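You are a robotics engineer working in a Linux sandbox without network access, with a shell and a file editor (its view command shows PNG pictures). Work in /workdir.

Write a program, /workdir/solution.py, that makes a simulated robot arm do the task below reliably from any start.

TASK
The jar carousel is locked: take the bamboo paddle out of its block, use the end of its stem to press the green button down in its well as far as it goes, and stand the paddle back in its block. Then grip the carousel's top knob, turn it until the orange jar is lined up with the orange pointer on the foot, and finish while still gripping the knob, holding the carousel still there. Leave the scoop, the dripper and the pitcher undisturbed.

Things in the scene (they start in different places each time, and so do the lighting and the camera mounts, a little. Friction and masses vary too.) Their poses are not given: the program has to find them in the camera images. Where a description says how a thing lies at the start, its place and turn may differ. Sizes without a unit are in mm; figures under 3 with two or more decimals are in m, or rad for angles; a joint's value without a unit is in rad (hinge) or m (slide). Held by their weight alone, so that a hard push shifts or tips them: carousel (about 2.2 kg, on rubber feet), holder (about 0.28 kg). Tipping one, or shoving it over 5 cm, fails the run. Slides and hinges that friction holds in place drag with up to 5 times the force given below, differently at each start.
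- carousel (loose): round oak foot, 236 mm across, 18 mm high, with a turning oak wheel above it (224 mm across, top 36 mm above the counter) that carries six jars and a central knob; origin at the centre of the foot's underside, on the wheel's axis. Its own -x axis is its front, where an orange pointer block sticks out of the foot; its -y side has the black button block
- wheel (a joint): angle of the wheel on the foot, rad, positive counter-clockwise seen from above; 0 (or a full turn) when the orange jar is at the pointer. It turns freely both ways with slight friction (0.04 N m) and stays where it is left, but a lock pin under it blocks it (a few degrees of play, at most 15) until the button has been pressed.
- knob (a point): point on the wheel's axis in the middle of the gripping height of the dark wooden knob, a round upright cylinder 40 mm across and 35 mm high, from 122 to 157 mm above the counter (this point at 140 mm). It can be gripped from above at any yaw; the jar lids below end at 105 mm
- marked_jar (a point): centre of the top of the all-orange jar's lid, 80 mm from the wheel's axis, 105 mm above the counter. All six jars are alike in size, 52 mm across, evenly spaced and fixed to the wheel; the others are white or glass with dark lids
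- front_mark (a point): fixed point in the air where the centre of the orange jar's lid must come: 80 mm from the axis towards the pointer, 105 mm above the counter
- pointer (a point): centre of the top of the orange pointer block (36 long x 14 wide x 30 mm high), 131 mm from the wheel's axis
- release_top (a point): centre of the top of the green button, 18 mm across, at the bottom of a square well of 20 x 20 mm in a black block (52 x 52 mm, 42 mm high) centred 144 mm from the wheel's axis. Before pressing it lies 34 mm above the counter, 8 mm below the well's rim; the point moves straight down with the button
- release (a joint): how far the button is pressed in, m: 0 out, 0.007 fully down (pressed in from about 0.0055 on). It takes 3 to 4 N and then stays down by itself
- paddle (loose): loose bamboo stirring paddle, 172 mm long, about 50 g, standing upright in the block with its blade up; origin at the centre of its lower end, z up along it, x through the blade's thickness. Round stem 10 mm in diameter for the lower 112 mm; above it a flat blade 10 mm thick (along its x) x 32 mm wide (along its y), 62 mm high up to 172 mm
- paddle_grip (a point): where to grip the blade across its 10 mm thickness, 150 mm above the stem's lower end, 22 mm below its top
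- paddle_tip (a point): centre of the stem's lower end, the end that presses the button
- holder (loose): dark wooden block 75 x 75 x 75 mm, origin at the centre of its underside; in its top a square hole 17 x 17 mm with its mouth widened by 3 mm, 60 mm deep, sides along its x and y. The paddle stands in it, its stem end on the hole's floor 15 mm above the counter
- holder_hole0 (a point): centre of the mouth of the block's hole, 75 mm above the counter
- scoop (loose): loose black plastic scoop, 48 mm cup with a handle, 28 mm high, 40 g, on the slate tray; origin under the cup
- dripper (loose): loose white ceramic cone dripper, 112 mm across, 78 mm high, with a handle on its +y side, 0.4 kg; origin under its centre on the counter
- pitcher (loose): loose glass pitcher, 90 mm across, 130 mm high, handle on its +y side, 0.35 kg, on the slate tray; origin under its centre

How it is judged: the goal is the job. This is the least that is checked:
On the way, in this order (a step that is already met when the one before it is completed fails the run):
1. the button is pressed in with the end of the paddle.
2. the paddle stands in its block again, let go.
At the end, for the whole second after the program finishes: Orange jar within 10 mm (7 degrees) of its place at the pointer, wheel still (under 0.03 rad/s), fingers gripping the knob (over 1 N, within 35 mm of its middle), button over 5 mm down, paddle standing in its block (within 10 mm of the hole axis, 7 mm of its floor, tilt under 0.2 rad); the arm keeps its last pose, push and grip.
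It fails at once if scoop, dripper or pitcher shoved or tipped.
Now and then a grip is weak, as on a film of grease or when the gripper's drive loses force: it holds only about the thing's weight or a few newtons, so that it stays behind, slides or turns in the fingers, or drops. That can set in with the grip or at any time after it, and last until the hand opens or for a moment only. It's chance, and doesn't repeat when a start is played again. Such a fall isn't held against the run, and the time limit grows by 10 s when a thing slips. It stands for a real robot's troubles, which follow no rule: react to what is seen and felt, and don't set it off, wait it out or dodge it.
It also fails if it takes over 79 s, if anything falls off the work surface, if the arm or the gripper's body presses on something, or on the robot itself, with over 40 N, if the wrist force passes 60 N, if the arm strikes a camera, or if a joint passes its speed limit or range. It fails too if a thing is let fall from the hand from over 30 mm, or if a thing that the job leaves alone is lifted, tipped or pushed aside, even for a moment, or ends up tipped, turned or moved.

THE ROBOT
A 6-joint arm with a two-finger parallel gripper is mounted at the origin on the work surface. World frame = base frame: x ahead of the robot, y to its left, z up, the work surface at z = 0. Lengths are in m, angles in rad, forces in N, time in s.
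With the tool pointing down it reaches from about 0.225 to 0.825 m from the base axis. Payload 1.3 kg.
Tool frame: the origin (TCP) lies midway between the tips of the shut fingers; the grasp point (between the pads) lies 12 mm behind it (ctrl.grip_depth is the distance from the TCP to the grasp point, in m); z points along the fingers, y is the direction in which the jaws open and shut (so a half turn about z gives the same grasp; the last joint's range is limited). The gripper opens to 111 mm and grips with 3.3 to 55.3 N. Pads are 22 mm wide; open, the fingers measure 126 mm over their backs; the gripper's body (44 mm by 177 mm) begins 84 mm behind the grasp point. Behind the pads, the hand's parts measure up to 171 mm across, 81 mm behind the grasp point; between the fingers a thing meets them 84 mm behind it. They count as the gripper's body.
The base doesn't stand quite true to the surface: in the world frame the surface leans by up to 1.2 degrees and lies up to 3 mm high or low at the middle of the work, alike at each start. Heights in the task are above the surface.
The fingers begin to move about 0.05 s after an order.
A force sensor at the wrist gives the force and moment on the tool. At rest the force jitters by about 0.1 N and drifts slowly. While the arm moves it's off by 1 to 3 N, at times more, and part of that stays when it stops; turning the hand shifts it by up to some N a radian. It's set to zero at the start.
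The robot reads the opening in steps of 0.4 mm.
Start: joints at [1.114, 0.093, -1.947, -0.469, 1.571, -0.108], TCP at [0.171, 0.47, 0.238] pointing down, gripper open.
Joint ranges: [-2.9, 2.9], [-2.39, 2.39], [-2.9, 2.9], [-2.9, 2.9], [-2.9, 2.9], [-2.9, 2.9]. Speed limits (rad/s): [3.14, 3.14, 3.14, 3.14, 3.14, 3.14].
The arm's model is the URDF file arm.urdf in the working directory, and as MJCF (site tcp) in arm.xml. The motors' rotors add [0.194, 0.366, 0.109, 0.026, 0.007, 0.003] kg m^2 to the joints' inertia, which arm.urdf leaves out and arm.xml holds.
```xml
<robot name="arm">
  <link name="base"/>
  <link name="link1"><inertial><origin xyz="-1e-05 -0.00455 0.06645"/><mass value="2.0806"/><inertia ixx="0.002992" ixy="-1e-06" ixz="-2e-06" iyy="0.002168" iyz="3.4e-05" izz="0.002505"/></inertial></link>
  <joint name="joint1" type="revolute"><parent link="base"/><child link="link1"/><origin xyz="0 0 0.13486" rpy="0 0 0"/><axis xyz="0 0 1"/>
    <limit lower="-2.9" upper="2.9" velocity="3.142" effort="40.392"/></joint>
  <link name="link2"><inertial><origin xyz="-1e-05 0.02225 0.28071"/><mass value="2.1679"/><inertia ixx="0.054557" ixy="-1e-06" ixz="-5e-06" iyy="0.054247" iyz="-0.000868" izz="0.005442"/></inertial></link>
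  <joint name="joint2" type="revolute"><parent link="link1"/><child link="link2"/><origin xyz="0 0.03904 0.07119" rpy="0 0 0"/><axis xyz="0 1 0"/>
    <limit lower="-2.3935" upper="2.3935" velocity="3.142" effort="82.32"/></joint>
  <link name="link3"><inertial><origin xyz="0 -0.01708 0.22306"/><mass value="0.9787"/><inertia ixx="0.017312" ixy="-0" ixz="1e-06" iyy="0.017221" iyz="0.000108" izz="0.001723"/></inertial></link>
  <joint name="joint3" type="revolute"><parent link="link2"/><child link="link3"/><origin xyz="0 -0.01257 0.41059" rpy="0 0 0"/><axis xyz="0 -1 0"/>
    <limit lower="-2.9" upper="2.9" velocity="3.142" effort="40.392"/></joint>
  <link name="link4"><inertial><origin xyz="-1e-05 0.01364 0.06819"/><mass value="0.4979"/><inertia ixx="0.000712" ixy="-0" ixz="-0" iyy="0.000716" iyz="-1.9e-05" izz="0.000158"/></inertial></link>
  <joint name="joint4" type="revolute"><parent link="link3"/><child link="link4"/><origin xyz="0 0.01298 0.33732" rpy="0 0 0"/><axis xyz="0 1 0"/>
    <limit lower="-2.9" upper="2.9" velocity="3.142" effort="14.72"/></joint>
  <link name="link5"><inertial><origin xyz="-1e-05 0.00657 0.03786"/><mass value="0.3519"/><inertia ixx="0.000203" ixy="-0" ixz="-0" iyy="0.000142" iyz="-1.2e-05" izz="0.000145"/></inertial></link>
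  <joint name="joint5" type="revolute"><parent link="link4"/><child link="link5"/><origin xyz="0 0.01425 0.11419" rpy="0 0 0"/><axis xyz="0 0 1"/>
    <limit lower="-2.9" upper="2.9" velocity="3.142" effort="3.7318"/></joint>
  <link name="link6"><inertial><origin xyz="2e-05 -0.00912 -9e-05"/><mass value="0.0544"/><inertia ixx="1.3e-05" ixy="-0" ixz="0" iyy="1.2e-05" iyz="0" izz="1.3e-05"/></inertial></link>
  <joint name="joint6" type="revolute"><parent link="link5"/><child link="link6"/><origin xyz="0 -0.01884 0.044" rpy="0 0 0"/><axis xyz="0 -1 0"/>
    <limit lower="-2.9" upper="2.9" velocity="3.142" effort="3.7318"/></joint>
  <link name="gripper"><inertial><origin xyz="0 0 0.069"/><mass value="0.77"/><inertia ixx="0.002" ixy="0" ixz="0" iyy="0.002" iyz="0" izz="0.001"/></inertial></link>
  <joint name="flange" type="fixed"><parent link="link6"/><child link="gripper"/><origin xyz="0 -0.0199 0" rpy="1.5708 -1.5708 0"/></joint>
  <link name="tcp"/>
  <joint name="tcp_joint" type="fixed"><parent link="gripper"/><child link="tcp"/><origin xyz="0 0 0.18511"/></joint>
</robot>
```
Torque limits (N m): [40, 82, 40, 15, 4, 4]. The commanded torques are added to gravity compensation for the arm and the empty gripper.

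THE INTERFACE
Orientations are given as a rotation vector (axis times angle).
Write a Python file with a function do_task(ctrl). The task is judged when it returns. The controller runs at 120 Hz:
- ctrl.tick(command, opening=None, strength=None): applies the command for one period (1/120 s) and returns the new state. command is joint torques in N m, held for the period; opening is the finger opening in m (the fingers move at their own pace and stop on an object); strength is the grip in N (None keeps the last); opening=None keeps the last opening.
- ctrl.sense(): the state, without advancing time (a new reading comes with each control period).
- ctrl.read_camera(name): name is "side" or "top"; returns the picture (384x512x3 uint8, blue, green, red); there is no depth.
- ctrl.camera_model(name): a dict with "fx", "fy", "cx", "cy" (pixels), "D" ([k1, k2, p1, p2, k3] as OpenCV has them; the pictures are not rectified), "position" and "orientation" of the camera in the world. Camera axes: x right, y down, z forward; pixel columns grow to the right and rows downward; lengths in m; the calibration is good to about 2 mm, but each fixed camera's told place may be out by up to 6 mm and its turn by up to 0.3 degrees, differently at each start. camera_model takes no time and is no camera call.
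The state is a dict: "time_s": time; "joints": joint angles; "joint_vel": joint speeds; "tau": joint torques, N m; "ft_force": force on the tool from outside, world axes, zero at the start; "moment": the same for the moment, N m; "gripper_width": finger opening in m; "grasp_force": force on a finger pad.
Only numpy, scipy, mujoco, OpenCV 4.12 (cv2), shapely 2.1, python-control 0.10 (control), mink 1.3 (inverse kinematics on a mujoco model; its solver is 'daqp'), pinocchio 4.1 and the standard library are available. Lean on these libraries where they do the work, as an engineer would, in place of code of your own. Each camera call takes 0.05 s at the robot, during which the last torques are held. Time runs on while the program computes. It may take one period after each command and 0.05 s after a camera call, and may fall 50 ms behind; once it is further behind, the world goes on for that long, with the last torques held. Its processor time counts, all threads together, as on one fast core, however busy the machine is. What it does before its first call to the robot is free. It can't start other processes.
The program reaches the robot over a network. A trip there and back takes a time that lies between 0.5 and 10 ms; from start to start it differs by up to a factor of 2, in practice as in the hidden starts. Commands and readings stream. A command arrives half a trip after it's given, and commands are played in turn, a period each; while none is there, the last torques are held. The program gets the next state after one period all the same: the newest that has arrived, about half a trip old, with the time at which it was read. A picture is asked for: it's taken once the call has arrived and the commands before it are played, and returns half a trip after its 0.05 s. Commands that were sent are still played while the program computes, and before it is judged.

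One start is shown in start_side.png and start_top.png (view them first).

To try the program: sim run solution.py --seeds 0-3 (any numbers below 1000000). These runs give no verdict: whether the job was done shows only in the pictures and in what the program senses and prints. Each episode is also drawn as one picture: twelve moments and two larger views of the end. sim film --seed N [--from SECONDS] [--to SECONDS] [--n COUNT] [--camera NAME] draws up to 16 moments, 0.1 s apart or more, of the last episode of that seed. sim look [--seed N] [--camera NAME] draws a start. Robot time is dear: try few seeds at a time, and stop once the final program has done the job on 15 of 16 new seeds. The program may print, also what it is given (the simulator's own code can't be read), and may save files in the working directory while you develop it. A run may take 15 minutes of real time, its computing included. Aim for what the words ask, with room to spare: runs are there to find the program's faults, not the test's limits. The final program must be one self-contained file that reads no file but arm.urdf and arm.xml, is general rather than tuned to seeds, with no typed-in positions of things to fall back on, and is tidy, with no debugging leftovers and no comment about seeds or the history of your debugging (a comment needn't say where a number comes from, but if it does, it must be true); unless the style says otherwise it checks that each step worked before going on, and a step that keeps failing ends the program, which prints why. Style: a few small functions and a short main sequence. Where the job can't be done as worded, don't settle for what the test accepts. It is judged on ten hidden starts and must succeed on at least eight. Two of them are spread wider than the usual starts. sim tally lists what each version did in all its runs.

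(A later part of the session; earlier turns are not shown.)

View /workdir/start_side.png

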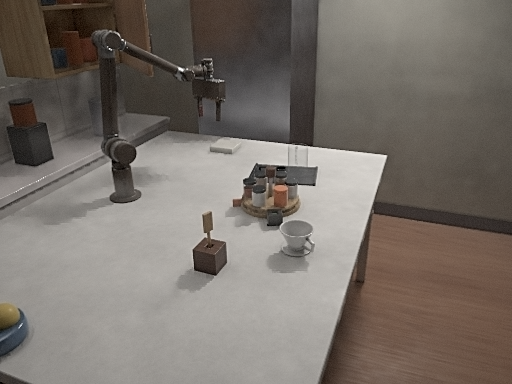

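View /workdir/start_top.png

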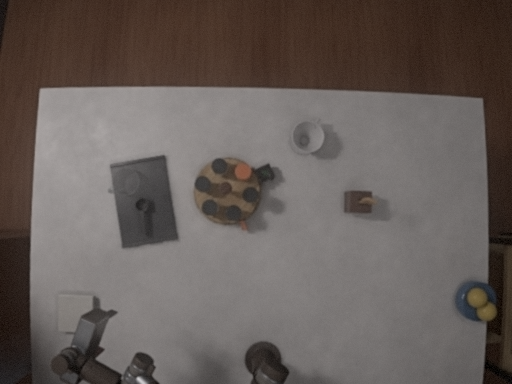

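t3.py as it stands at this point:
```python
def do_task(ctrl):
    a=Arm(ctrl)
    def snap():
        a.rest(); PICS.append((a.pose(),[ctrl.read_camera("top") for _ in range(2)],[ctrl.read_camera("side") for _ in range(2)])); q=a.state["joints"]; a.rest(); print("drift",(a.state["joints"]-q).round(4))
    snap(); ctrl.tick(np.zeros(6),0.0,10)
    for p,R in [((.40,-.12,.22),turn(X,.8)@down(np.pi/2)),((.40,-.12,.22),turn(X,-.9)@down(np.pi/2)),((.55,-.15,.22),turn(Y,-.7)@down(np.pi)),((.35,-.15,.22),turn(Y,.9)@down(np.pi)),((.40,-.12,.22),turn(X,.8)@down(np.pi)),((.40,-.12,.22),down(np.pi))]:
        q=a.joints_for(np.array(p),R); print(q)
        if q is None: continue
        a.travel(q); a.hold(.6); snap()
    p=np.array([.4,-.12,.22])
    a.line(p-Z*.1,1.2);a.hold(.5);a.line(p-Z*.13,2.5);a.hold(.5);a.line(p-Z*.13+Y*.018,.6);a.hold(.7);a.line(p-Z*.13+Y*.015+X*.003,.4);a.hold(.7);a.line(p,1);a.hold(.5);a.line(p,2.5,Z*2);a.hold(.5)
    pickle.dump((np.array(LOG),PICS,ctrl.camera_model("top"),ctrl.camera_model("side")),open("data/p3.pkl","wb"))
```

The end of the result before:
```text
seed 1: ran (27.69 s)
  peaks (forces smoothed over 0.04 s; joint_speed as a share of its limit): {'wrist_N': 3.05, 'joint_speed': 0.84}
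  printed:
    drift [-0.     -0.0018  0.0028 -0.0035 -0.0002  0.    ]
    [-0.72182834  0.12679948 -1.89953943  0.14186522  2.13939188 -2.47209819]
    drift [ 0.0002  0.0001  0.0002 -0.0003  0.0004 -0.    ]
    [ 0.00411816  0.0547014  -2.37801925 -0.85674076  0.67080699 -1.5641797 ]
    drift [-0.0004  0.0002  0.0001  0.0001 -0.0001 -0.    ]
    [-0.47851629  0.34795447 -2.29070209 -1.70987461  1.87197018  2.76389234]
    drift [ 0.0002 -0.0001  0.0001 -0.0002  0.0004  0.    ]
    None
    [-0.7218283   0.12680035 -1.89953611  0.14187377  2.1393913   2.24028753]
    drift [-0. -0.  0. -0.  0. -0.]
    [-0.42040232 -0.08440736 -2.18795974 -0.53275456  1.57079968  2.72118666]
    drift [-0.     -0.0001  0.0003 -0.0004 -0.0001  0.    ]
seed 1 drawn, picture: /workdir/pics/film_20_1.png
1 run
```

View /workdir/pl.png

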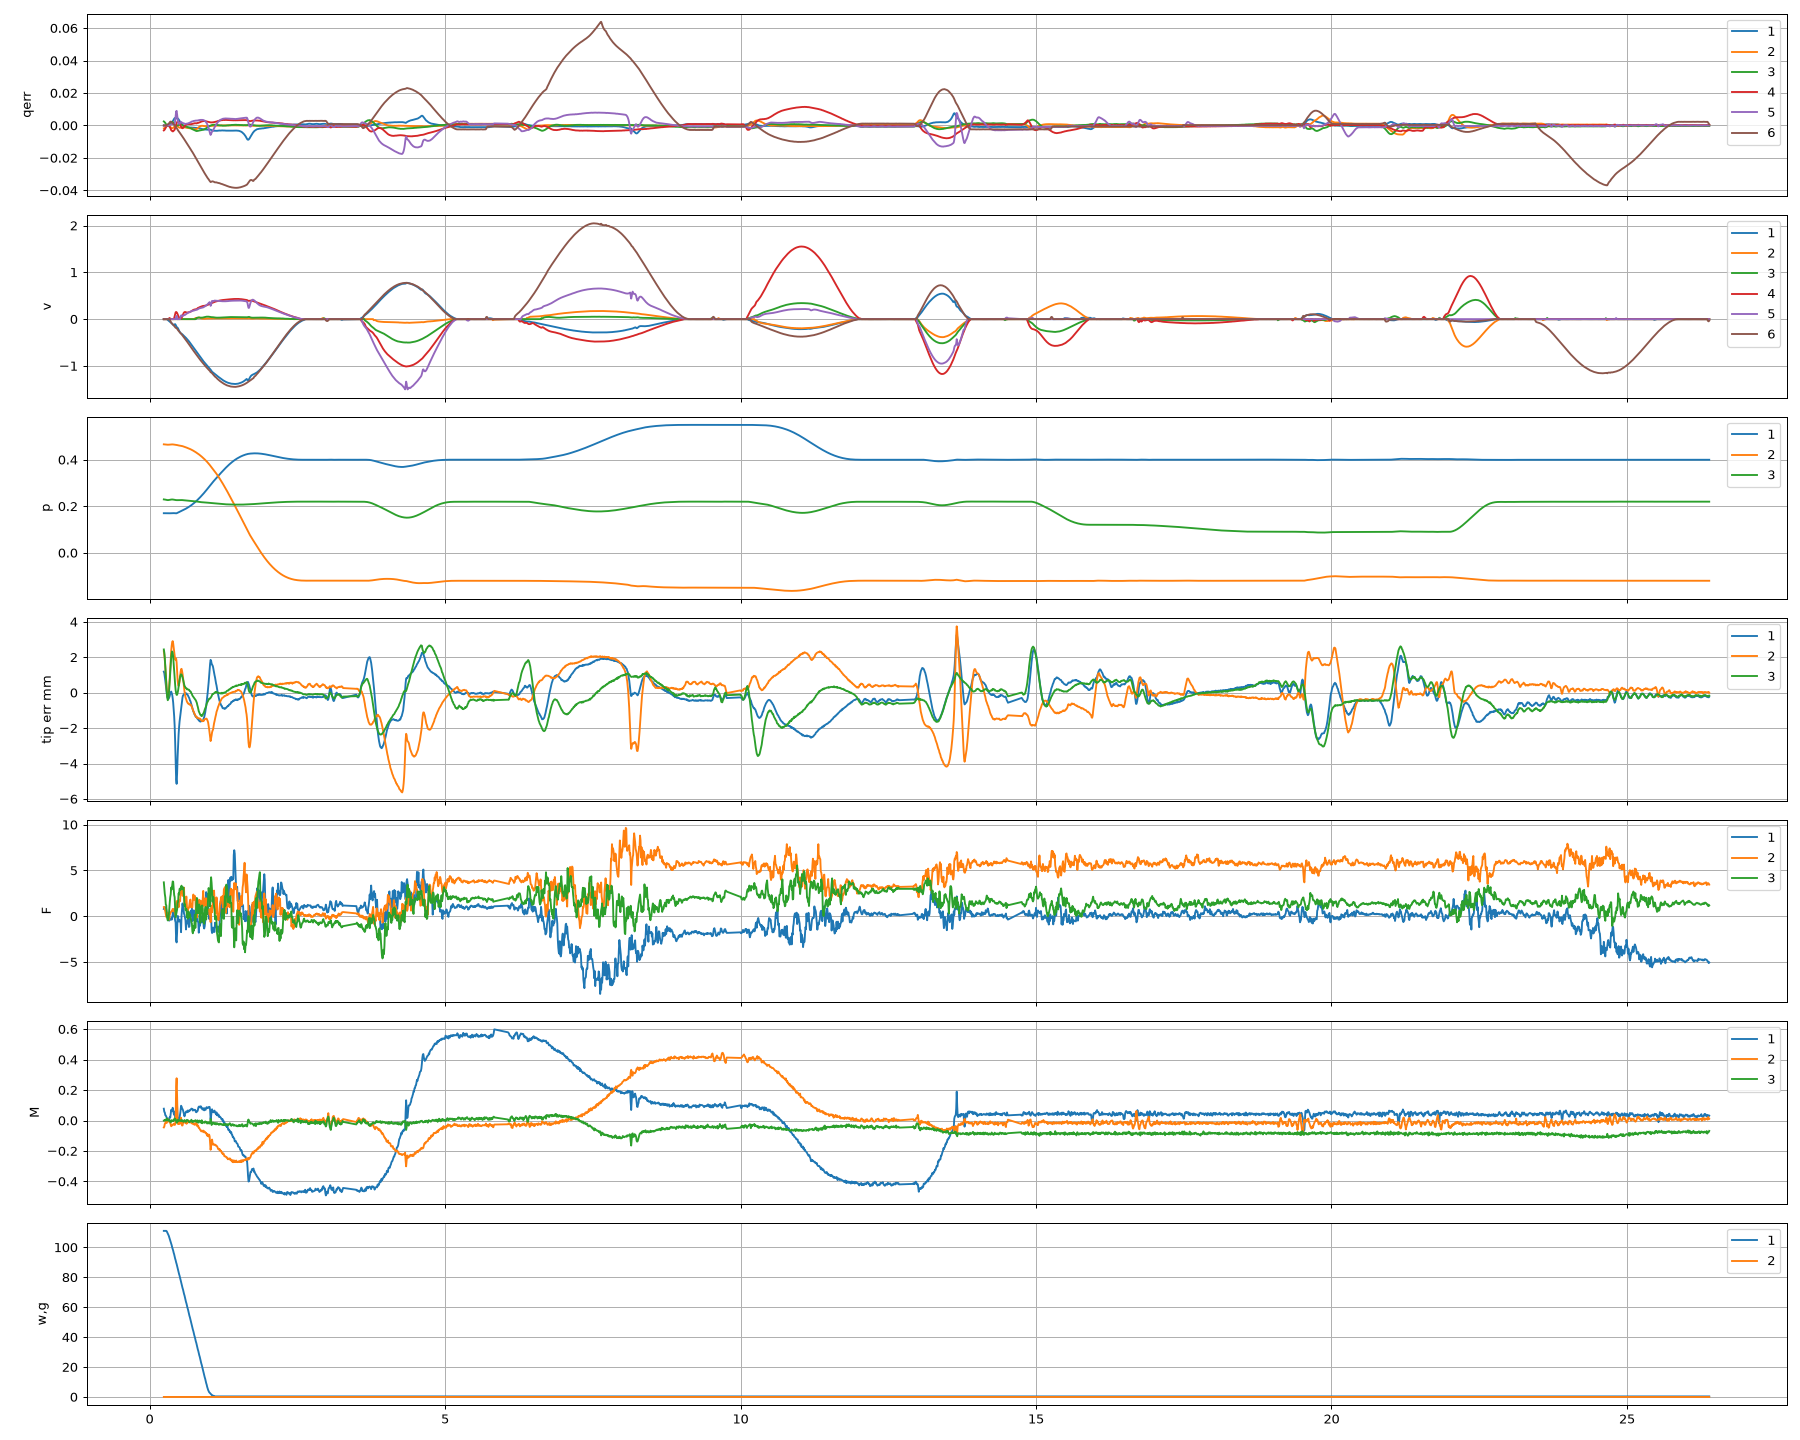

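```bash
cd /workdir; cat > v1.py <<'E'
exec(open("part_arm.py").read())
import pickle
L,P,mt,ms=pickle.load(open("data/p3.pkl","rb"))
def proj(m,p):
    R=Rotation.from_rotvec(m["orientation"]).as_matrix()
    return cv2.projectPoints((np.atleast_2d(p)-m["position"])@R,np.zeros(3),np.zeros(3),np.array([[m["fx"],0,m["cx"]],[0,m["fy"],m["cy"]],[0,0,1]]),m["D"])[0][:,0]
rows=[]
for k,m in((1,mt),(2,ms)):
    r=[]
    for e in P[1:]:
        p,R=e[0];u=proj(m,p)[0];o=u.astype(int)-24
        im=cv2.resize(np.mean(e[k],0).astype(np.uint8)[o[1]:o[1]+48,o[0]:o[0]+48],None,fx=8,fy=8,interpolation=cv2.INTER_NEAREST)
        for d in(0,.02,.04): cv2.circle(im,tuple(((proj(m,p-R[:,2]*d)[0]-o+.5)*8).astype(int)),2,(0,255,0),-1)
        r.append(im)
    rows.append(np.hstack(r))
rows.append(cv2.resize(np.hstack([e[1][0] for e in P[1:]]),(1920,288)));rows.append(cv2.resize(np.hstack([e[2][0] for e in P[1:]]),(1920,288)))
cv2.imwrite("z.png",np.vstack(rows))
E
python v1.py
```

View /workdir/z.png

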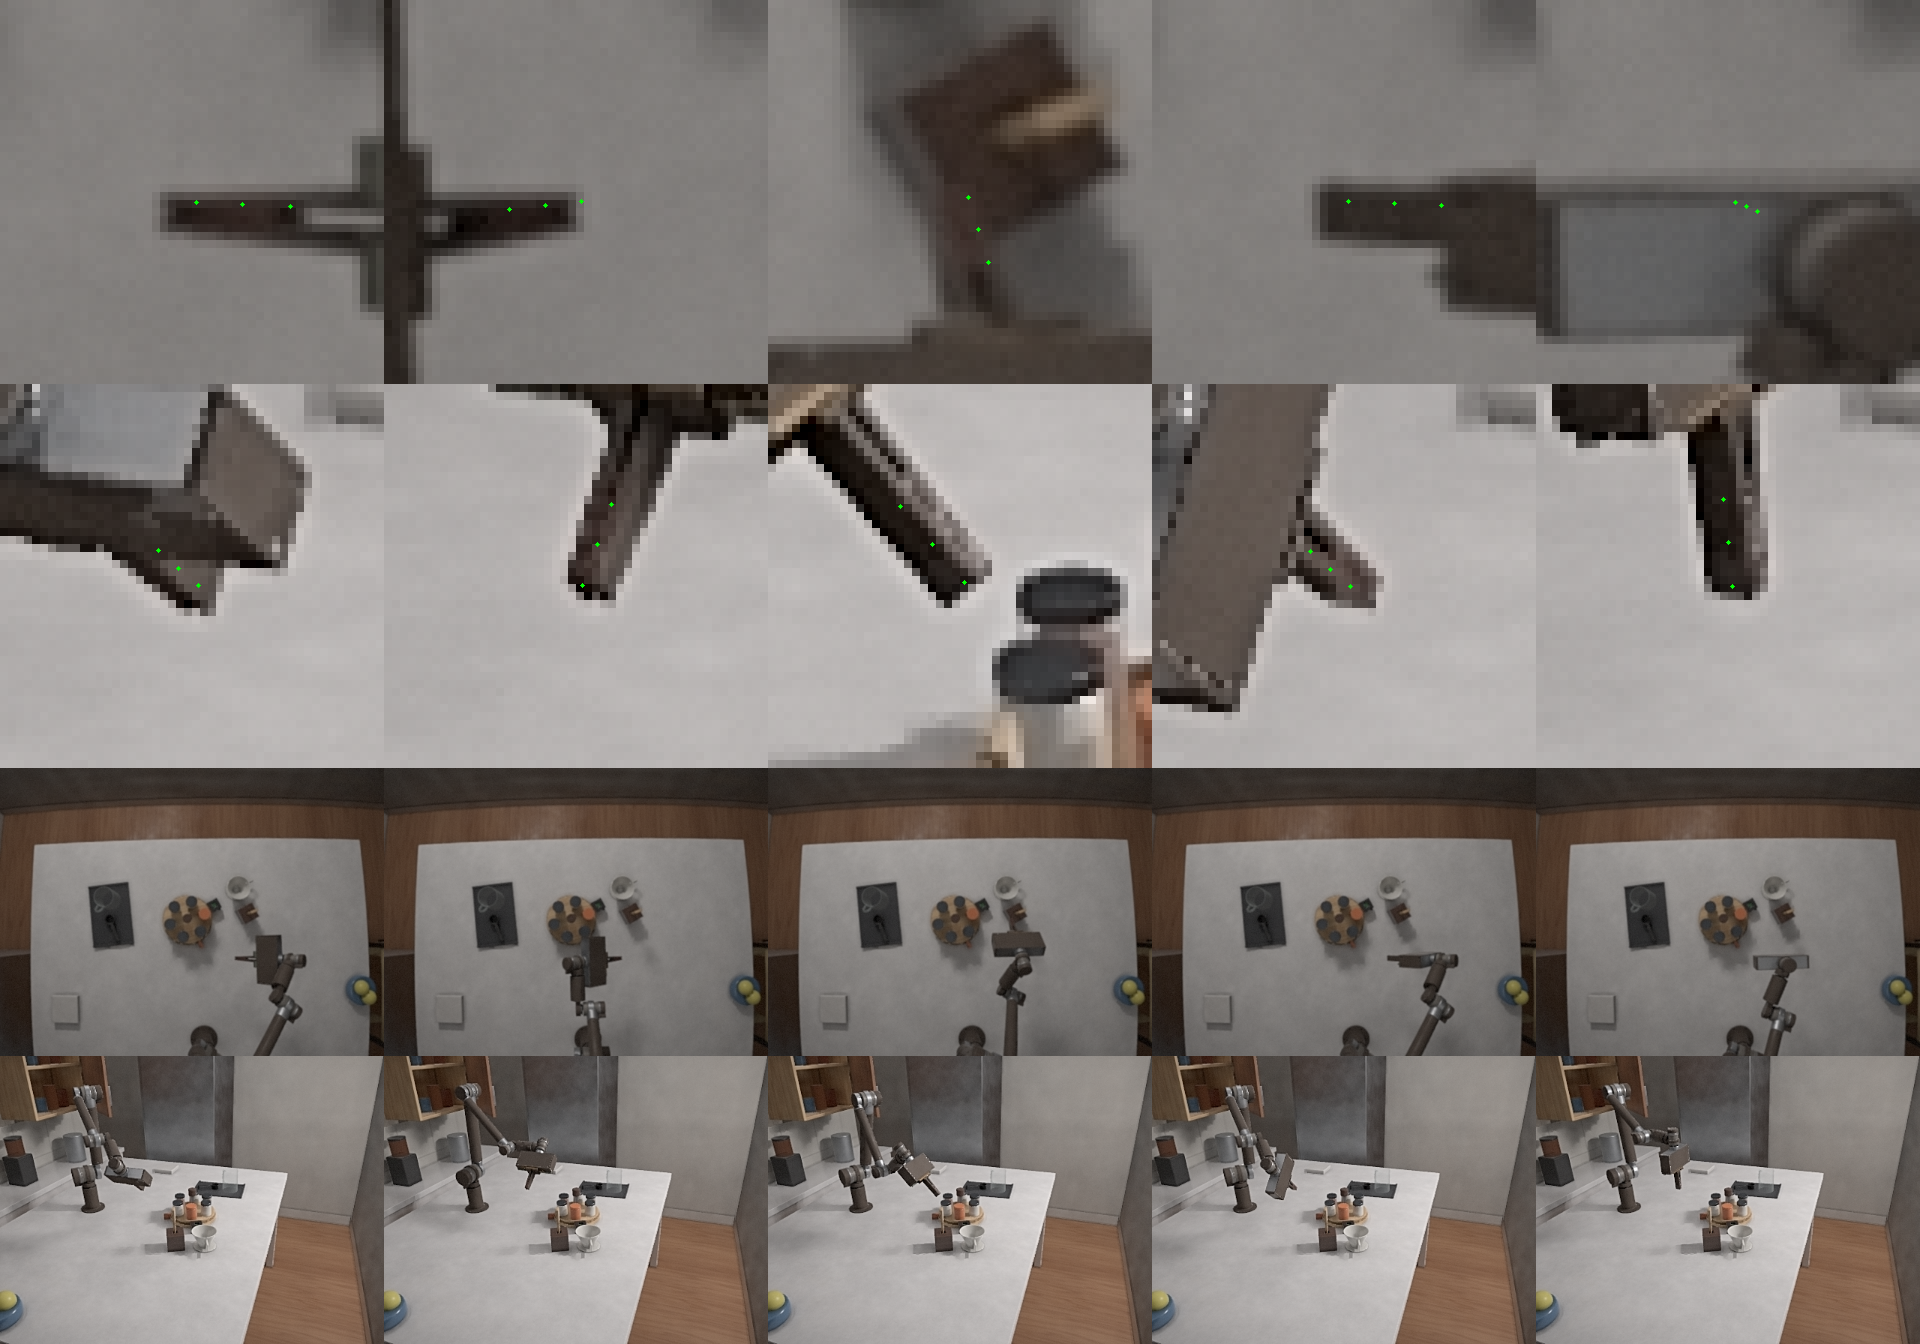

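```bash
cd /workdir; cat > part_vis.py <<'E'


# ---------------------------------------------------------------- cameras and model fitting

class Camera:
    def __init__(self, ctrl, name):
        told = ctrl.camera_model(name)
        self.ctrl, self.name = ctrl, name
        self.position, self.R = told["position"], Rotation.from_rotvec(told["orientation"]).as_matrix()
        self.focal, self.centre = np.array([told["fx"], told["fy"]]), np.array([told["cx"], told["cy"]])
        self.distortion = told["D"]
        self.picture = None

    def shoot(self):
        """Take a picture, kept as brightness, redness and blueness with the colours boosted."""
        bgr = np.mean([self.ctrl.read_camera(self.name) for _ in range(2)], axis=0, dtype=np.float32)
        self.picture = (cv2.cvtColor(bgr, cv2.COLOR_BGR2YCrCb) - np.float32([0, .5, .5])) * np.float32([1, 2, 2])

    def project(self, points):
        local = (points - self.position) @ self.R
        x, y = local[..., 0] / local[..., 2], local[..., 1] / local[..., 2]
        k1, k2, p1, p2, k3 = self.distortion
        r2 = x * x + y * y
        gain = 1 + r2 * (k1 + r2 * (k2 + r2 * k3)) + 2 * (p1 * y + p2 * x)
        return np.stack([x * gain + p2 * r2, y * gain + p1 * r2], -1) * self.focal + self.centre

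    def sample(self, points):
        """The picture's values at a 2-D array of world points."""
        return cv2.remap(self.picture, self.project(points).astype(np.float32), None, cv2.INTER_LINEAR)


def box(x, y, z0, z1):
    return np.array([[i * x / 2, j * y / 2, z] for i in (-1, 1) for j in (-1, 1) for z in (z0, z1)])


def radial(angle):
    return np.stack([np.cos(angle), np.sin(angle), np.zeros_like(angle)], -1)


def cylinder(diameter, z0, z1, sides=16):
    rim = radial(np.arange(sides) * 2 * np.pi / sides) * diameter / 2
    return np.vstack([rim + Z * z0, rim + Z * z1])


def placed(model, p, R=np.eye(3)):
    """A model is a list of (paint number, corners of a convex part), painted in that order."""
    return [(paint, corners @ R.T + p) for paint, corners in model]


class Patch:
    """The piece of a picture around a model. It scores how well a painted model explains its edges."""

    FINE = 4

    def __init__(self, camera, model, margin, hidden_by=()):
        pixels = camera.project(np.vstack([corners for _, corners in model]))
        size = camera.picture.shape[1::-1]
        self.corner = np.clip(pixels.min(0) - margin, 0, np.subtract(size, 8)).astype(int)
        end = np.clip(pixels.max(0) + margin + 1, self.corner + 8, size).astype(int)
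        self.camera, self.size = camera, tuple(end - self.corner)
        self.visible = cv2.dilate(self.paint(hidden_by).sum(2), np.ones((5, 5))) < 0.1
        self.seen = self.edges(camera.picture[self.corner[1]:end[1], self.corner[0]:end[0]])

    def paint(self, model):
        canvas = np.zeros((self.size[1] * self.FINE, self.size[0] * self.FINE, 4), np.uint8)
        for paint, corners in model:
            pixels = (self.camera.project(corners) - self.corner + 0.5) * self.FINE - 0.5
            hull = cv2.convexHull(np.round(pixels * 16).astype(np.int32))
            cv2.fillConvexPoly(canvas, hull, [255 * (paint == i) for i in range(4)], cv2.LINE_8, 4)
        cover = cv2.resize(canvas, self.size, interpolation=cv2.INTER_AREA)
        return cv2.GaussianBlur(cover / np.float32(255), (0, 0), 0.6)

    def edges(self, image):
        return (cv2.GaussianBlur(image, (0, 0), 0.6) - cv2.GaussianBlur(image, (0, 0), 2.0))[self.visible]

    def score(self, model):
        """Share of the edge energy that the model explains, with the best colour for each paint."""
        drawn = self.edges(self.paint(model))
        overlap = drawn.T @ self.seen
        colours = np.linalg.solve(drawn.T @ drawn + 1e-2 * np.eye(4), overlap)
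        return float((colours * overlap).sum() / ((self.seen ** 2).sum() + 1))


def fit(score, guesses, step, keep=1):
    """Maximise score from the best few guesses; returns the parameters and their score."""
    step, results = np.array(step), []
    for guess in sorted(map(np.array, guesses), key=score, reverse=True)[:keep]:
        simplex = np.vstack([np.zeros(len(step)), np.eye(len(step))])
        found = minimize(lambda u: -score(guess + u * step), simplex[0], method="Nelder-Mead",
                         options=dict(initial_simplex=simplex, xatol=0.05, fatol=1e-3, maxfev=60 * len(step)))
        results.append((guess + found.x * step, -found.fun))
    return max(results, key=lambda result: result[1])


def grid(*axes):
    return np.stack(np.meshgrid(*axes, indexing="ij"), -1).reshape(-1, len(axes))
E
cat > harness.py <<'E'
import pickle,time
class Fake:
    def __init__(s,d): s.d=d; s.i=0
    def camera_model(s,n): return s.d[n+"_m"]
    def read_camera(s,n): s.i+=1; return s.d[n][s.i%len(s.d[n])]
def show(cam,model,n=24,S=6,c=None):
    px=cam.project(np.vstack([c_ for _,c_ in model])); c=(px.min(0)+px.max(0))/2 if c is None else cam.project(c); o=np.maximum(c.astype(int)-n,0)
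    im=cv2.cvtColor(cam.picture/np.float32([1,2,2])+np.float32([0,.5,.5]),cv2.COLOR_YCrCb2BGR)
    im=cv2.copyMakeBorder(im,0,200,0,200,0)
    im=np.clip(im[o[1]:o[1]+2*n,o[0]:o[0]+2*n]*1.3,0,255).astype(np.uint8); im=cv2.resize(im,None,fx=S,fy=S,interpolation=cv2.INTER_CUBIC)
    for k,c_ in model: cv2.polylines(im,[cv2.convexHull((((cam.project(c_)-o+.5)*S-.5)*16).astype(np.int32))],True,[(0,255,0),(255,255,0),(255,0,255),(0,0,255)][k],1,cv2.LINE_AA,4)
    return im
def mont(ims,n,f="z.png"):
    ims=ims+[ims[0]*0]*(-len(ims)%n); cv2.imwrite(f,np.vstack([np.hstack(ims[i:i+n]) for i in range(0,len(ims),n)]))
E
cat > v2.py <<'E'
for f in("part_arm.py","part_vis.py","harness.py"): exec(open(f).read())
L,P,mt,ms=pickle.load(open("data/p3.pkl","rb"))
V=[]
for k,n,ids in((1,"top",(1,2,4)),(2,"side",(2,3,5))):
    for i in ids:
        c=Camera(Fake({"top_m":mt,"side_m":ms,n:P[i][k]}),n);c.shoot();p,R=P[i][0]
        V.append((k-1,c,p,R,Patch(c,[(0,np.array([p,p-R[:,2]*.012]))],8)))
def fm(a): return [(0,np.vstack([box(a[0],a[1],0,0),box(a[2],a[3],-.06,-.06)]))]
def sc(a,v):
    k,c,p,R,pa=v;c0=c.centre;c.centre=c0+a[4+2*k:6+2*k]; s=pa.score(placed(fm(a),p,R)); c.centre=c0; return s
a=np.array([.02,.012,.022,.02,-2.5,1.5,.5,0])
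for i in range(4): a,s=fit(lambda a:sum(sc(a,v) for v in V),[a],[.002]*4+[.5]*4); print(a.round(4),s)
ims=[]
for v in V:
    k=v[0];t=time.time()
    u,s=fit(lambda u:sc(np.r_[a[:4],u,u],v),grid(*[np.arange(-4,5.,2)]*2),[1,1]);print(u.round(2),s,time.time()-t)
    v[1].centre=v[1].centre+u; ims.append(show(v[1],placed(fm(a),v[2],v[3]),S=10))
mont(ims,3)
E
OMP_NUM_THREADS=1 python v2.py
```

View /workdir/z.png

```text
[ 0.0179  0.0118  0.0224  0.0181 -2.6017  1.3312  0.6478  0.7549] 4.939236767787357
[ 0.0182  0.0115  0.0219  0.0176 -2.6262  1.3303  0.625   0.7296] 4.9571837868505995
[ 0.0182  0.0115  0.0219  0.0176 -2.6262  1.3303  0.625   0.7296] 4.9571837868505995
[ 0.0182  0.0115  0.0219  0.0176 -2.6262  1.3303  0.625   0.7296] 4.9571837868505995
[-2.37  1.45] 0.966433882714653 0.008598804473876953
[-3.46  1.42] 0.9794474295406665 0.00791478157043457
[-2.65  1.3 ] 0.9735812663328218 0.007278919219970703
[0.66 0.7 ] 0.8155321169105881 0.006949663162231445
[0.55 0.76] 0.4926499884984531 0.007771492004394531
[0.63 0.68] 0.7891695911190134 0.007678031921386719
```

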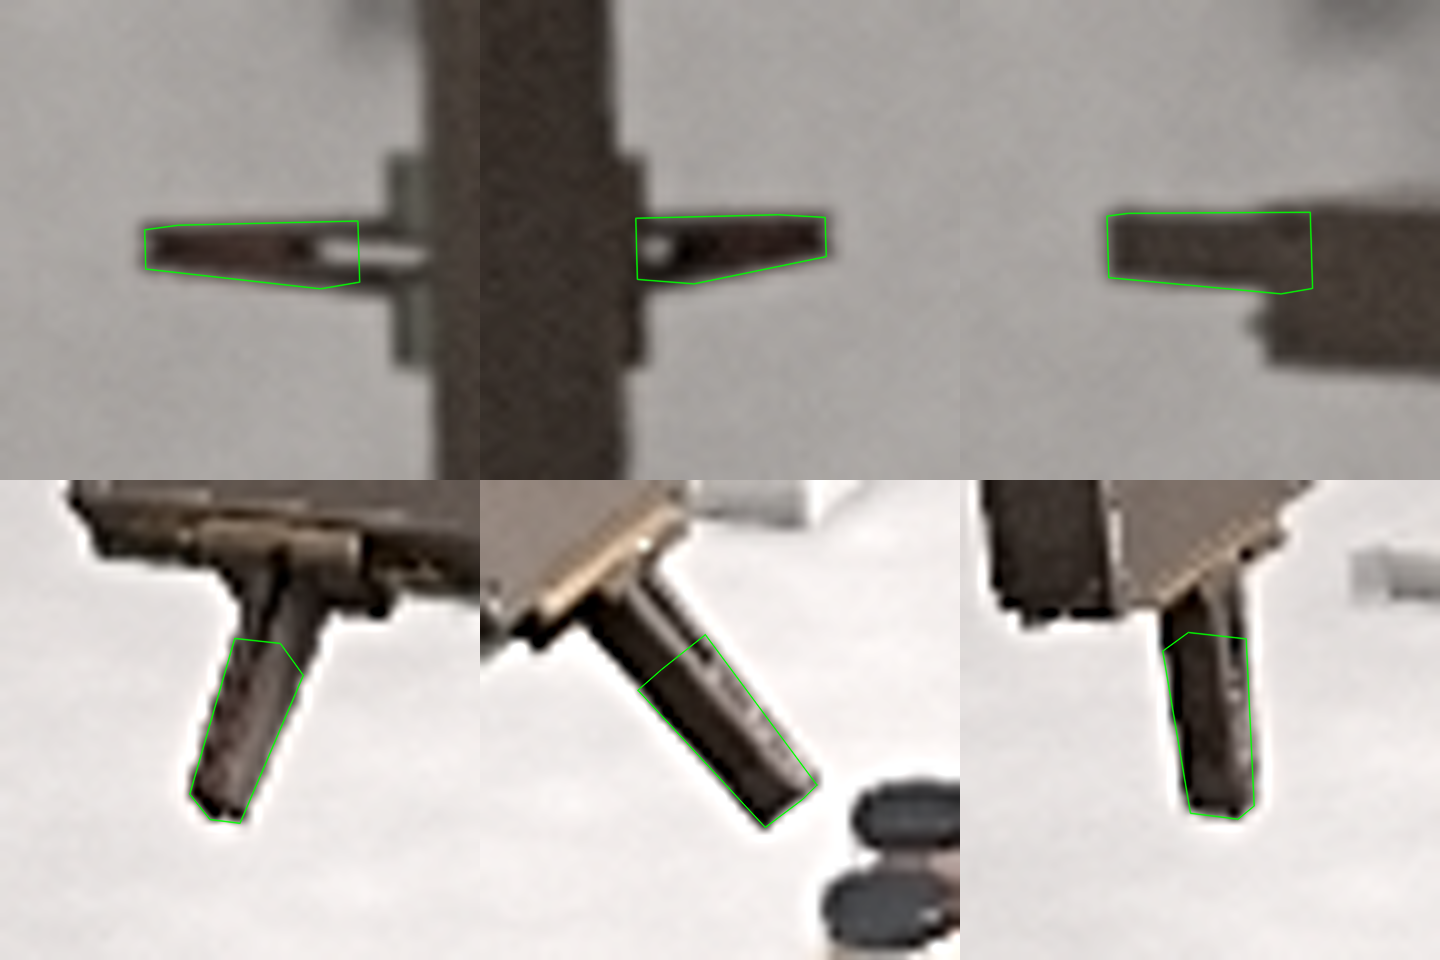

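```bash
cd /workdir; cat > part_scene.py <<'E'


# ---------------------------------------------------------------- finding the things

FINGERS = [(0, np.vstack([box(0.018, 0.0115, -0.001, -0.001), box(0.022, 0.018, -0.06, -0.06)]))]
PADDLE = [(3, cylinder(0.010, 0, 0.112, 8)), (3, box(0.010, 0.032, 0.110, 0.172))]
HOLDER = [(0, box(0.075, 0.075, 0, 0.075)), (1, box(0.075, 0.075, 0.075, 0.075)),
          (2, box(0.021, 0.021, 0.075, 0.075))]
BUTTON = [(1, box(0.052, 0.052, 0, 0.042)), (3, cylinder(0.018, 0.036, 0.036))]
DISCS = [(0, cylinder(0.236, 0.003, 0.018, 32)), (0, cylinder(0.224, 0.02, 0.036, 32))]
JAR, LID, KNOB = cylinder(0.050, 0.036, 0.095), cylinder(0.052, 0.094, 0.105), cylinder(0.040, 0.122, 0.157)
POINTER = box(0.036, 0.014, 0, 0.030)
JAR_RADIUS, POINTER_RADIUS, BUTTON_RADIUS = 0.080, 0.131, 0.144
HOLE_FLOOR, HOLE_MOUTH, WELL_RIM, WELL_DEPTH, KNOB_HEIGHT = 0.015, 0.075, 0.042, 0.015, 0.140
PADDLE_GRIP = 0.150
CELL = 0.004
WORKSPACE = grid(np.arange(0, 0.9, CELL), np.arange(-0.8, 0.8, CELL), [0]).reshape(-1, 400, 3)
REACHABLE = abs(np.linalg.norm(WORKSPACE, axis=2) - 0.52) < 0.3


def best_blob(image, radius, allowed):
    """The place in a workspace map where a disc stands out most from all sides of its surroundings."""
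    cells = radius / CELL
    around = cv2.blur(image, (4, 4))
    ring = np.zeros((2 * int(cells * 1.3 + 9) + 1,) * 2, np.uint8)
    cv2.circle(ring, (len(ring) // 2,) * 2, int(cells * 1.3 + 8), 1)
    outside = cv2.filter2D(around, -1, ring / ring.sum())
    contrast = cv2.GaussianBlur(image, (0, 0), cells / 2) - 1.5 * outside
    return WORKSPACE.reshape(-1, 3)[np.where(allowed & REACHABLE, contrast, -np.inf).argmax()].copy()


def colour_maps(top, height):
    """Workspace maps, at this height, of how dark and how wood-coloured things are against the counter."""
    flat = top.sample(WORKSPACE + Z * height)
    counter = np.median(flat[REACHABLE], axis=0)
    tint = flat[..., 1:] / (flat[..., :1] + 20) - counter[1:] / (counter[0] + 20)
    return np.clip(1 - flat[..., 0] / counter[0], 0, 1), np.clip(tint[..., 0] - tint[..., 1], 0, 0.4)


def wheel(centre, angle, camera):
    """The wheel with its orange jar at this heading, ordered for painting from far to near."""
    spots = [JAR_RADIUS * radial(angle + k * np.pi / 3) for k in range(6)]
    things = [[(1 + (k == 0), LID + spot)] for k, spot in enumerate(spots)] + [[(3, KNOB)]]
    for k, spot in enumerate(spots):
        things[k].insert(0, (2 if k == 0 else -1, JAR + spot))
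    things.sort(key=lambda thing: -np.linalg.norm(thing[-1][1].mean(0) + centre - camera.position))
    return placed(DISCS + [part for thing in things for part in thing], centre)


def find_carousel(top, level):
    """Centre of the carousel, centre of its button block, and the heading of the orange jar."""
    centre = best_blob(colour_maps(top, 0.05)[1], 0.115, True) + Z * level
    angles = np.radians(np.arange(0, 360, 4.0))

    def ring(radius, height, lead=0.0):
        return top.sample((centre + radius * radial(angles + lead) + Z * height)[None])[0]

    patch = Patch(top, placed(DISCS, centre), 6)
    jar = angles[cv2.blur(ring(JAR_RADIUS, 0.105)[:, 1:2], (1, 5)).argmax()]
    (x, y, jar), quality = fit(lambda u: patch.score(wheel(np.array([u[0], u[1], level]), u[2], top)),
                               [*centre[:2], jar] + grid([-.008, 0, .008], [-.008, 0, .008], [-.15, 0, .15]),
                               [0.003, 0.003, 0.05])
    centre = np.array([x, y, level])
    cues = ring(POINTER_RADIUS + 0.006, 0.03, -np.pi / 2)[:, 1] - sum(
        ring(BUTTON_RADIUS + 0.01, WELL_RIM, lead)[:, 0] for lead in (-0.1, 0, 0.1)) / 3
    guess = centre + BUTTON_RADIUS * radial(angles[cues.argmax()])

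    def with_block(u):
        spot = np.array([u[0], u[1], level])
        return placed(DISCS, centre) + placed(BUTTON, spot, turn(Z, heading(spot - centre)))

    patch = Patch(top, placed(BUTTON, guess), 6, wheel(centre, jar, top)[2:])
    (x, y), block_quality = fit(lambda u: patch.score(with_block(u)),
                                guess[:2] + grid([-.006, 0, .006], [-.006, 0, .006]), [0.003, 0.003])
    button = np.array([x, y, level])
    print("car", quality, block_quality, np.linalg.norm(button - centre))
    if min(quality, block_quality) < 0.3 or abs(np.linalg.norm(button - centre) - BUTTON_RADIUS) > 0.008:
        raise Failure("the carousel and its button were not found")
    return centre, button, jar


def upright(axis, yaw):
    """Orientation with z along this axis and x as near to this heading as can be."""
    z = axis / np.linalg.norm(axis)
    y = np.cross(z, radial(yaw))
    y /= np.linalg.norm(y)
    return np.column_stack([np.cross(y, z), y, z])


def standing(holder, u):
    """Pose of the paddle in the hole, from the sideways offset of its grip point and its yaw."""
    tip = holder + Z * HOLE_FLOOR - np.array([u[0], u[1], 0]) * 0.24
    return tip, upright(np.array([1.24 * u[0], 1.24 * u[1], PADDLE_GRIP]), u[2])


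def holder_model(holder, yaw, paddle):
    above_mouth = [(3, cylinder(0.010, HOLE_MOUTH - HOLE_FLOOR, 0.112, 8)), PADDLE[1]]
    return placed(HOLDER, holder, turn(Z, yaw)) + placed(above_mouth, *paddle)


def find_holder(cameras, guess):
    """Position and yaw of the block, and the pose of the paddle standing in it."""
    patches = [Patch(camera, holder_model(guess, np.pi / 4, standing(guess, [0, 0, 0])), 8) for camera in cameras]

    def score(block, lean, patches=patches):
        model = holder_model(block[:3], block[3], standing(block[:3], lean))
        return np.mean([patch.score(model) for patch in patches])

    lean, offsets = np.zeros(3), [-0.008, 0, 0.008]
    block, _ = fit(lambda u: score(u, lean), np.r_[guess, 0] + grid(offsets, offsets, [0], np.arange(6) * np.pi / 12),
                   [0.003, 0.003, 0.003, 0.1])
    lean, _ = fit(lambda u: score(block, u), grid(offsets, offsets, np.arange(8) * np.pi / 8), [0.003, 0.003, 0.2], 2)
    block, quality = fit(lambda u: score(u, lean), [block], [0.001, 0.001, 0.001, 0.03])
    print("hold", quality, [round(score(block,lean,[p]),2) for p in patches], block.round(4), lean.round(4))
    if quality < 0.3:
        raise Failure("the paddle's block was not found")
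    return block[:3], block[3], standing(block[:3], lean)


def spot_holder(top, carousel):
    dark, wooden = colour_maps(top, 0.06)
    return best_blob(dark * wooden, 0.04, np.linalg.norm(WORKSPACE - carousel, axis=2) > 0.16)
E
cat > v3.py <<'E'
for f in("part_arm.py","part_vis.py","part_scene.py","harness.py"): exec(open(f).read())
A=[];B=[]
for s in range(16):
    d=Fake(pickle.load(open(f"data/s{s}.pkl","rb")));top,side=Camera(d,"top"),Camera(d,"side");top.shoot();side.shoot()
    t=time.time();c,b,j=find_carousel(top,0.0);t1=time.time()
    g=spot_holder(top,c);h,yaw,pad=find_holder([top],g);m=holder_model(h,yaw,pad)
    pa=Patch(side,m,8);c0=side.centre
    def sc(u): side.centre=c0+u; return pa.score(m)
    u,_=fit(sc,grid(*[np.arange(-6,7.,2)]*2),[1,1]);side.centre=c0+u
    t2=time.time();h,yaw,pad=find_holder([top,side],g);m=holder_model(h,yaw,pad)
    print(s,c.round(3),(g-h).round(3),u.round(1),round(t1-t,2),round(time.time()-t2,2))
    A.append(show(top,wheel(c,j,top)[1:]+placed(BUTTON,b,turn(Z,heading(b-c)))+placed([(2,POINTER+X*POINTER_RADIUS)],c,turn(Z,heading(b-c)-np.pi/2)),n=52,S=4))
    B+=[show(top,m,n=26,S=5),show(side,m,n=26,S=5,c=h+Z*.09)]
mont(A,4,"z.png");mont(B,8,"z2.png")
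E
OMP_NUM_THREADS=1 python v3.py
```

View /workdir/z.png

View /workdir/z2.png

```text
car 0.5352649723536755 0.5573470470355032 0.14275245845152548
hold 0.8180800028546532 [np.float64(0.82)] [ 0.6281 -0.2551  0.0045 -0.0623] [0.0018 0.0023 0.2805]
hold 0.6456892808371217 [np.float64(0.81), np.float64(0.48)] [ 0.6283 -0.2549  0.0041 -0.0471] [ 0.0027 -0.001   0.2267]
0 [0.549 0.152 0.   ] [-0.     0.003 -0.004] [-1.7 -0.9] 0.13 0.4
car 0.3355251789316467 0.7047592597154335 0.1426268398048322
hold 0.44105357925736877 [np.float64(0.44)] [ 5.842e-01 -2.018e-01 -4.000e-04  4.567e-01] [0.0009 0.0006 0.3678]
hold 0.35110817382565196 [np.float64(0.44), np.float64(0.26)] [ 5.843e-01 -2.020e-01 -4.000e-04  4.529e-01] [0.0007 0.0015 0.3986]
1 [0.561 0.077 0.   ] [-0.    -0.002  0.   ] [0.8 1.4] 0.12 0.35
car 0.47695047000822616 0.6012204862586321 0.14279407655750156
hold 0.6833118938723514 [np.float64(0.68)] [ 0.6435 -0.2733  0.0047  1.3595] [1.0000e-04 1.5000e-03 2.9729e+00]
hold 0.5746841160504588 [np.float64(0.68), np.float64(0.46)] [ 0.6436 -0.2733  0.0046  1.3736] [1.0000e-04 2.1000e-03 2.9411e+00]
2 [0.617 0.06  0.   ] [-0.004  0.001 -0.005] [-0.3  0. ] 0.12 0.33
car 0.4838057506046344 0.6342634924627127 0.14264727728953572
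hold 0.7755829968406122 [np.float64(0.78)] [ 0.6279 -0.3532  0.0021  0.3155] [0.0004 0.0019 0.294 ]
hold 0.6242989914763526 [np.float64(0.74), np.float64(0.51)] [ 0.6278 -0.3529  0.0018  0.3458] [ 0.0043 -0.0104  0.4337]
3 [0.568 0.127 0.   ] [ 0.     0.001 -0.002] [ 1.6 -0.6] 0.12 0.37
car 0.4051326999801237 0.5342598054790565 0.14072754061142692
hold 0.7386082999260655 [np.float64(0.74)] [ 0.5317 -0.2965  0.0008  0.6743] [3.000e-04 2.100e-03 5.647e-01]
hold 0.712855673803402 [np.float64(0.73), np.float64(0.7)] [ 0.5314 -0.2959  0.001   0.6408] [0.0006 0.0011 0.5205]
4 [0.561 0.123 0.   ] [ 0.001  0.004 -0.001] [-0.1 -0.5] 0.12 0.33
car 0.02041405246395521 0.21584149207033168 0.14038035466082646
Traceback (most recent call last):
  File "/workdir/v3.py", line 5, in <module>
    t=time.time();c,b,j=find_carousel(top,0.0);t1=time.time()
                        ~~~~~~~~~~~~~^^^^^^^^^
  File "<string>", line 78, in find_carousel
Failure: the carousel and its button were not found
```

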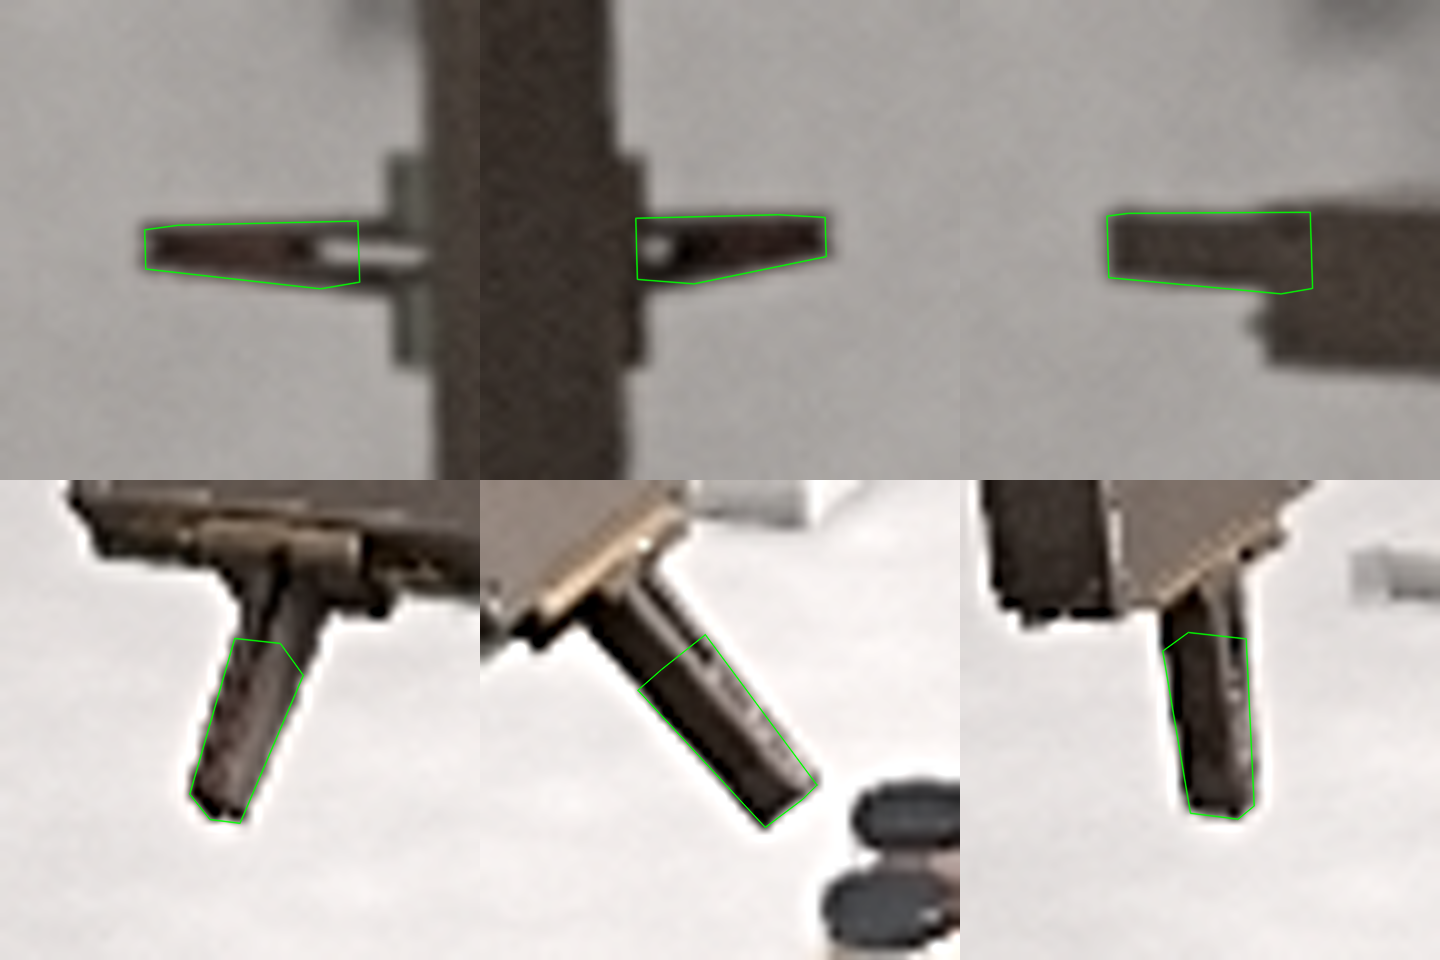

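```text
The path /workdir/z2.png does not exist. Please provide a valid path.
```

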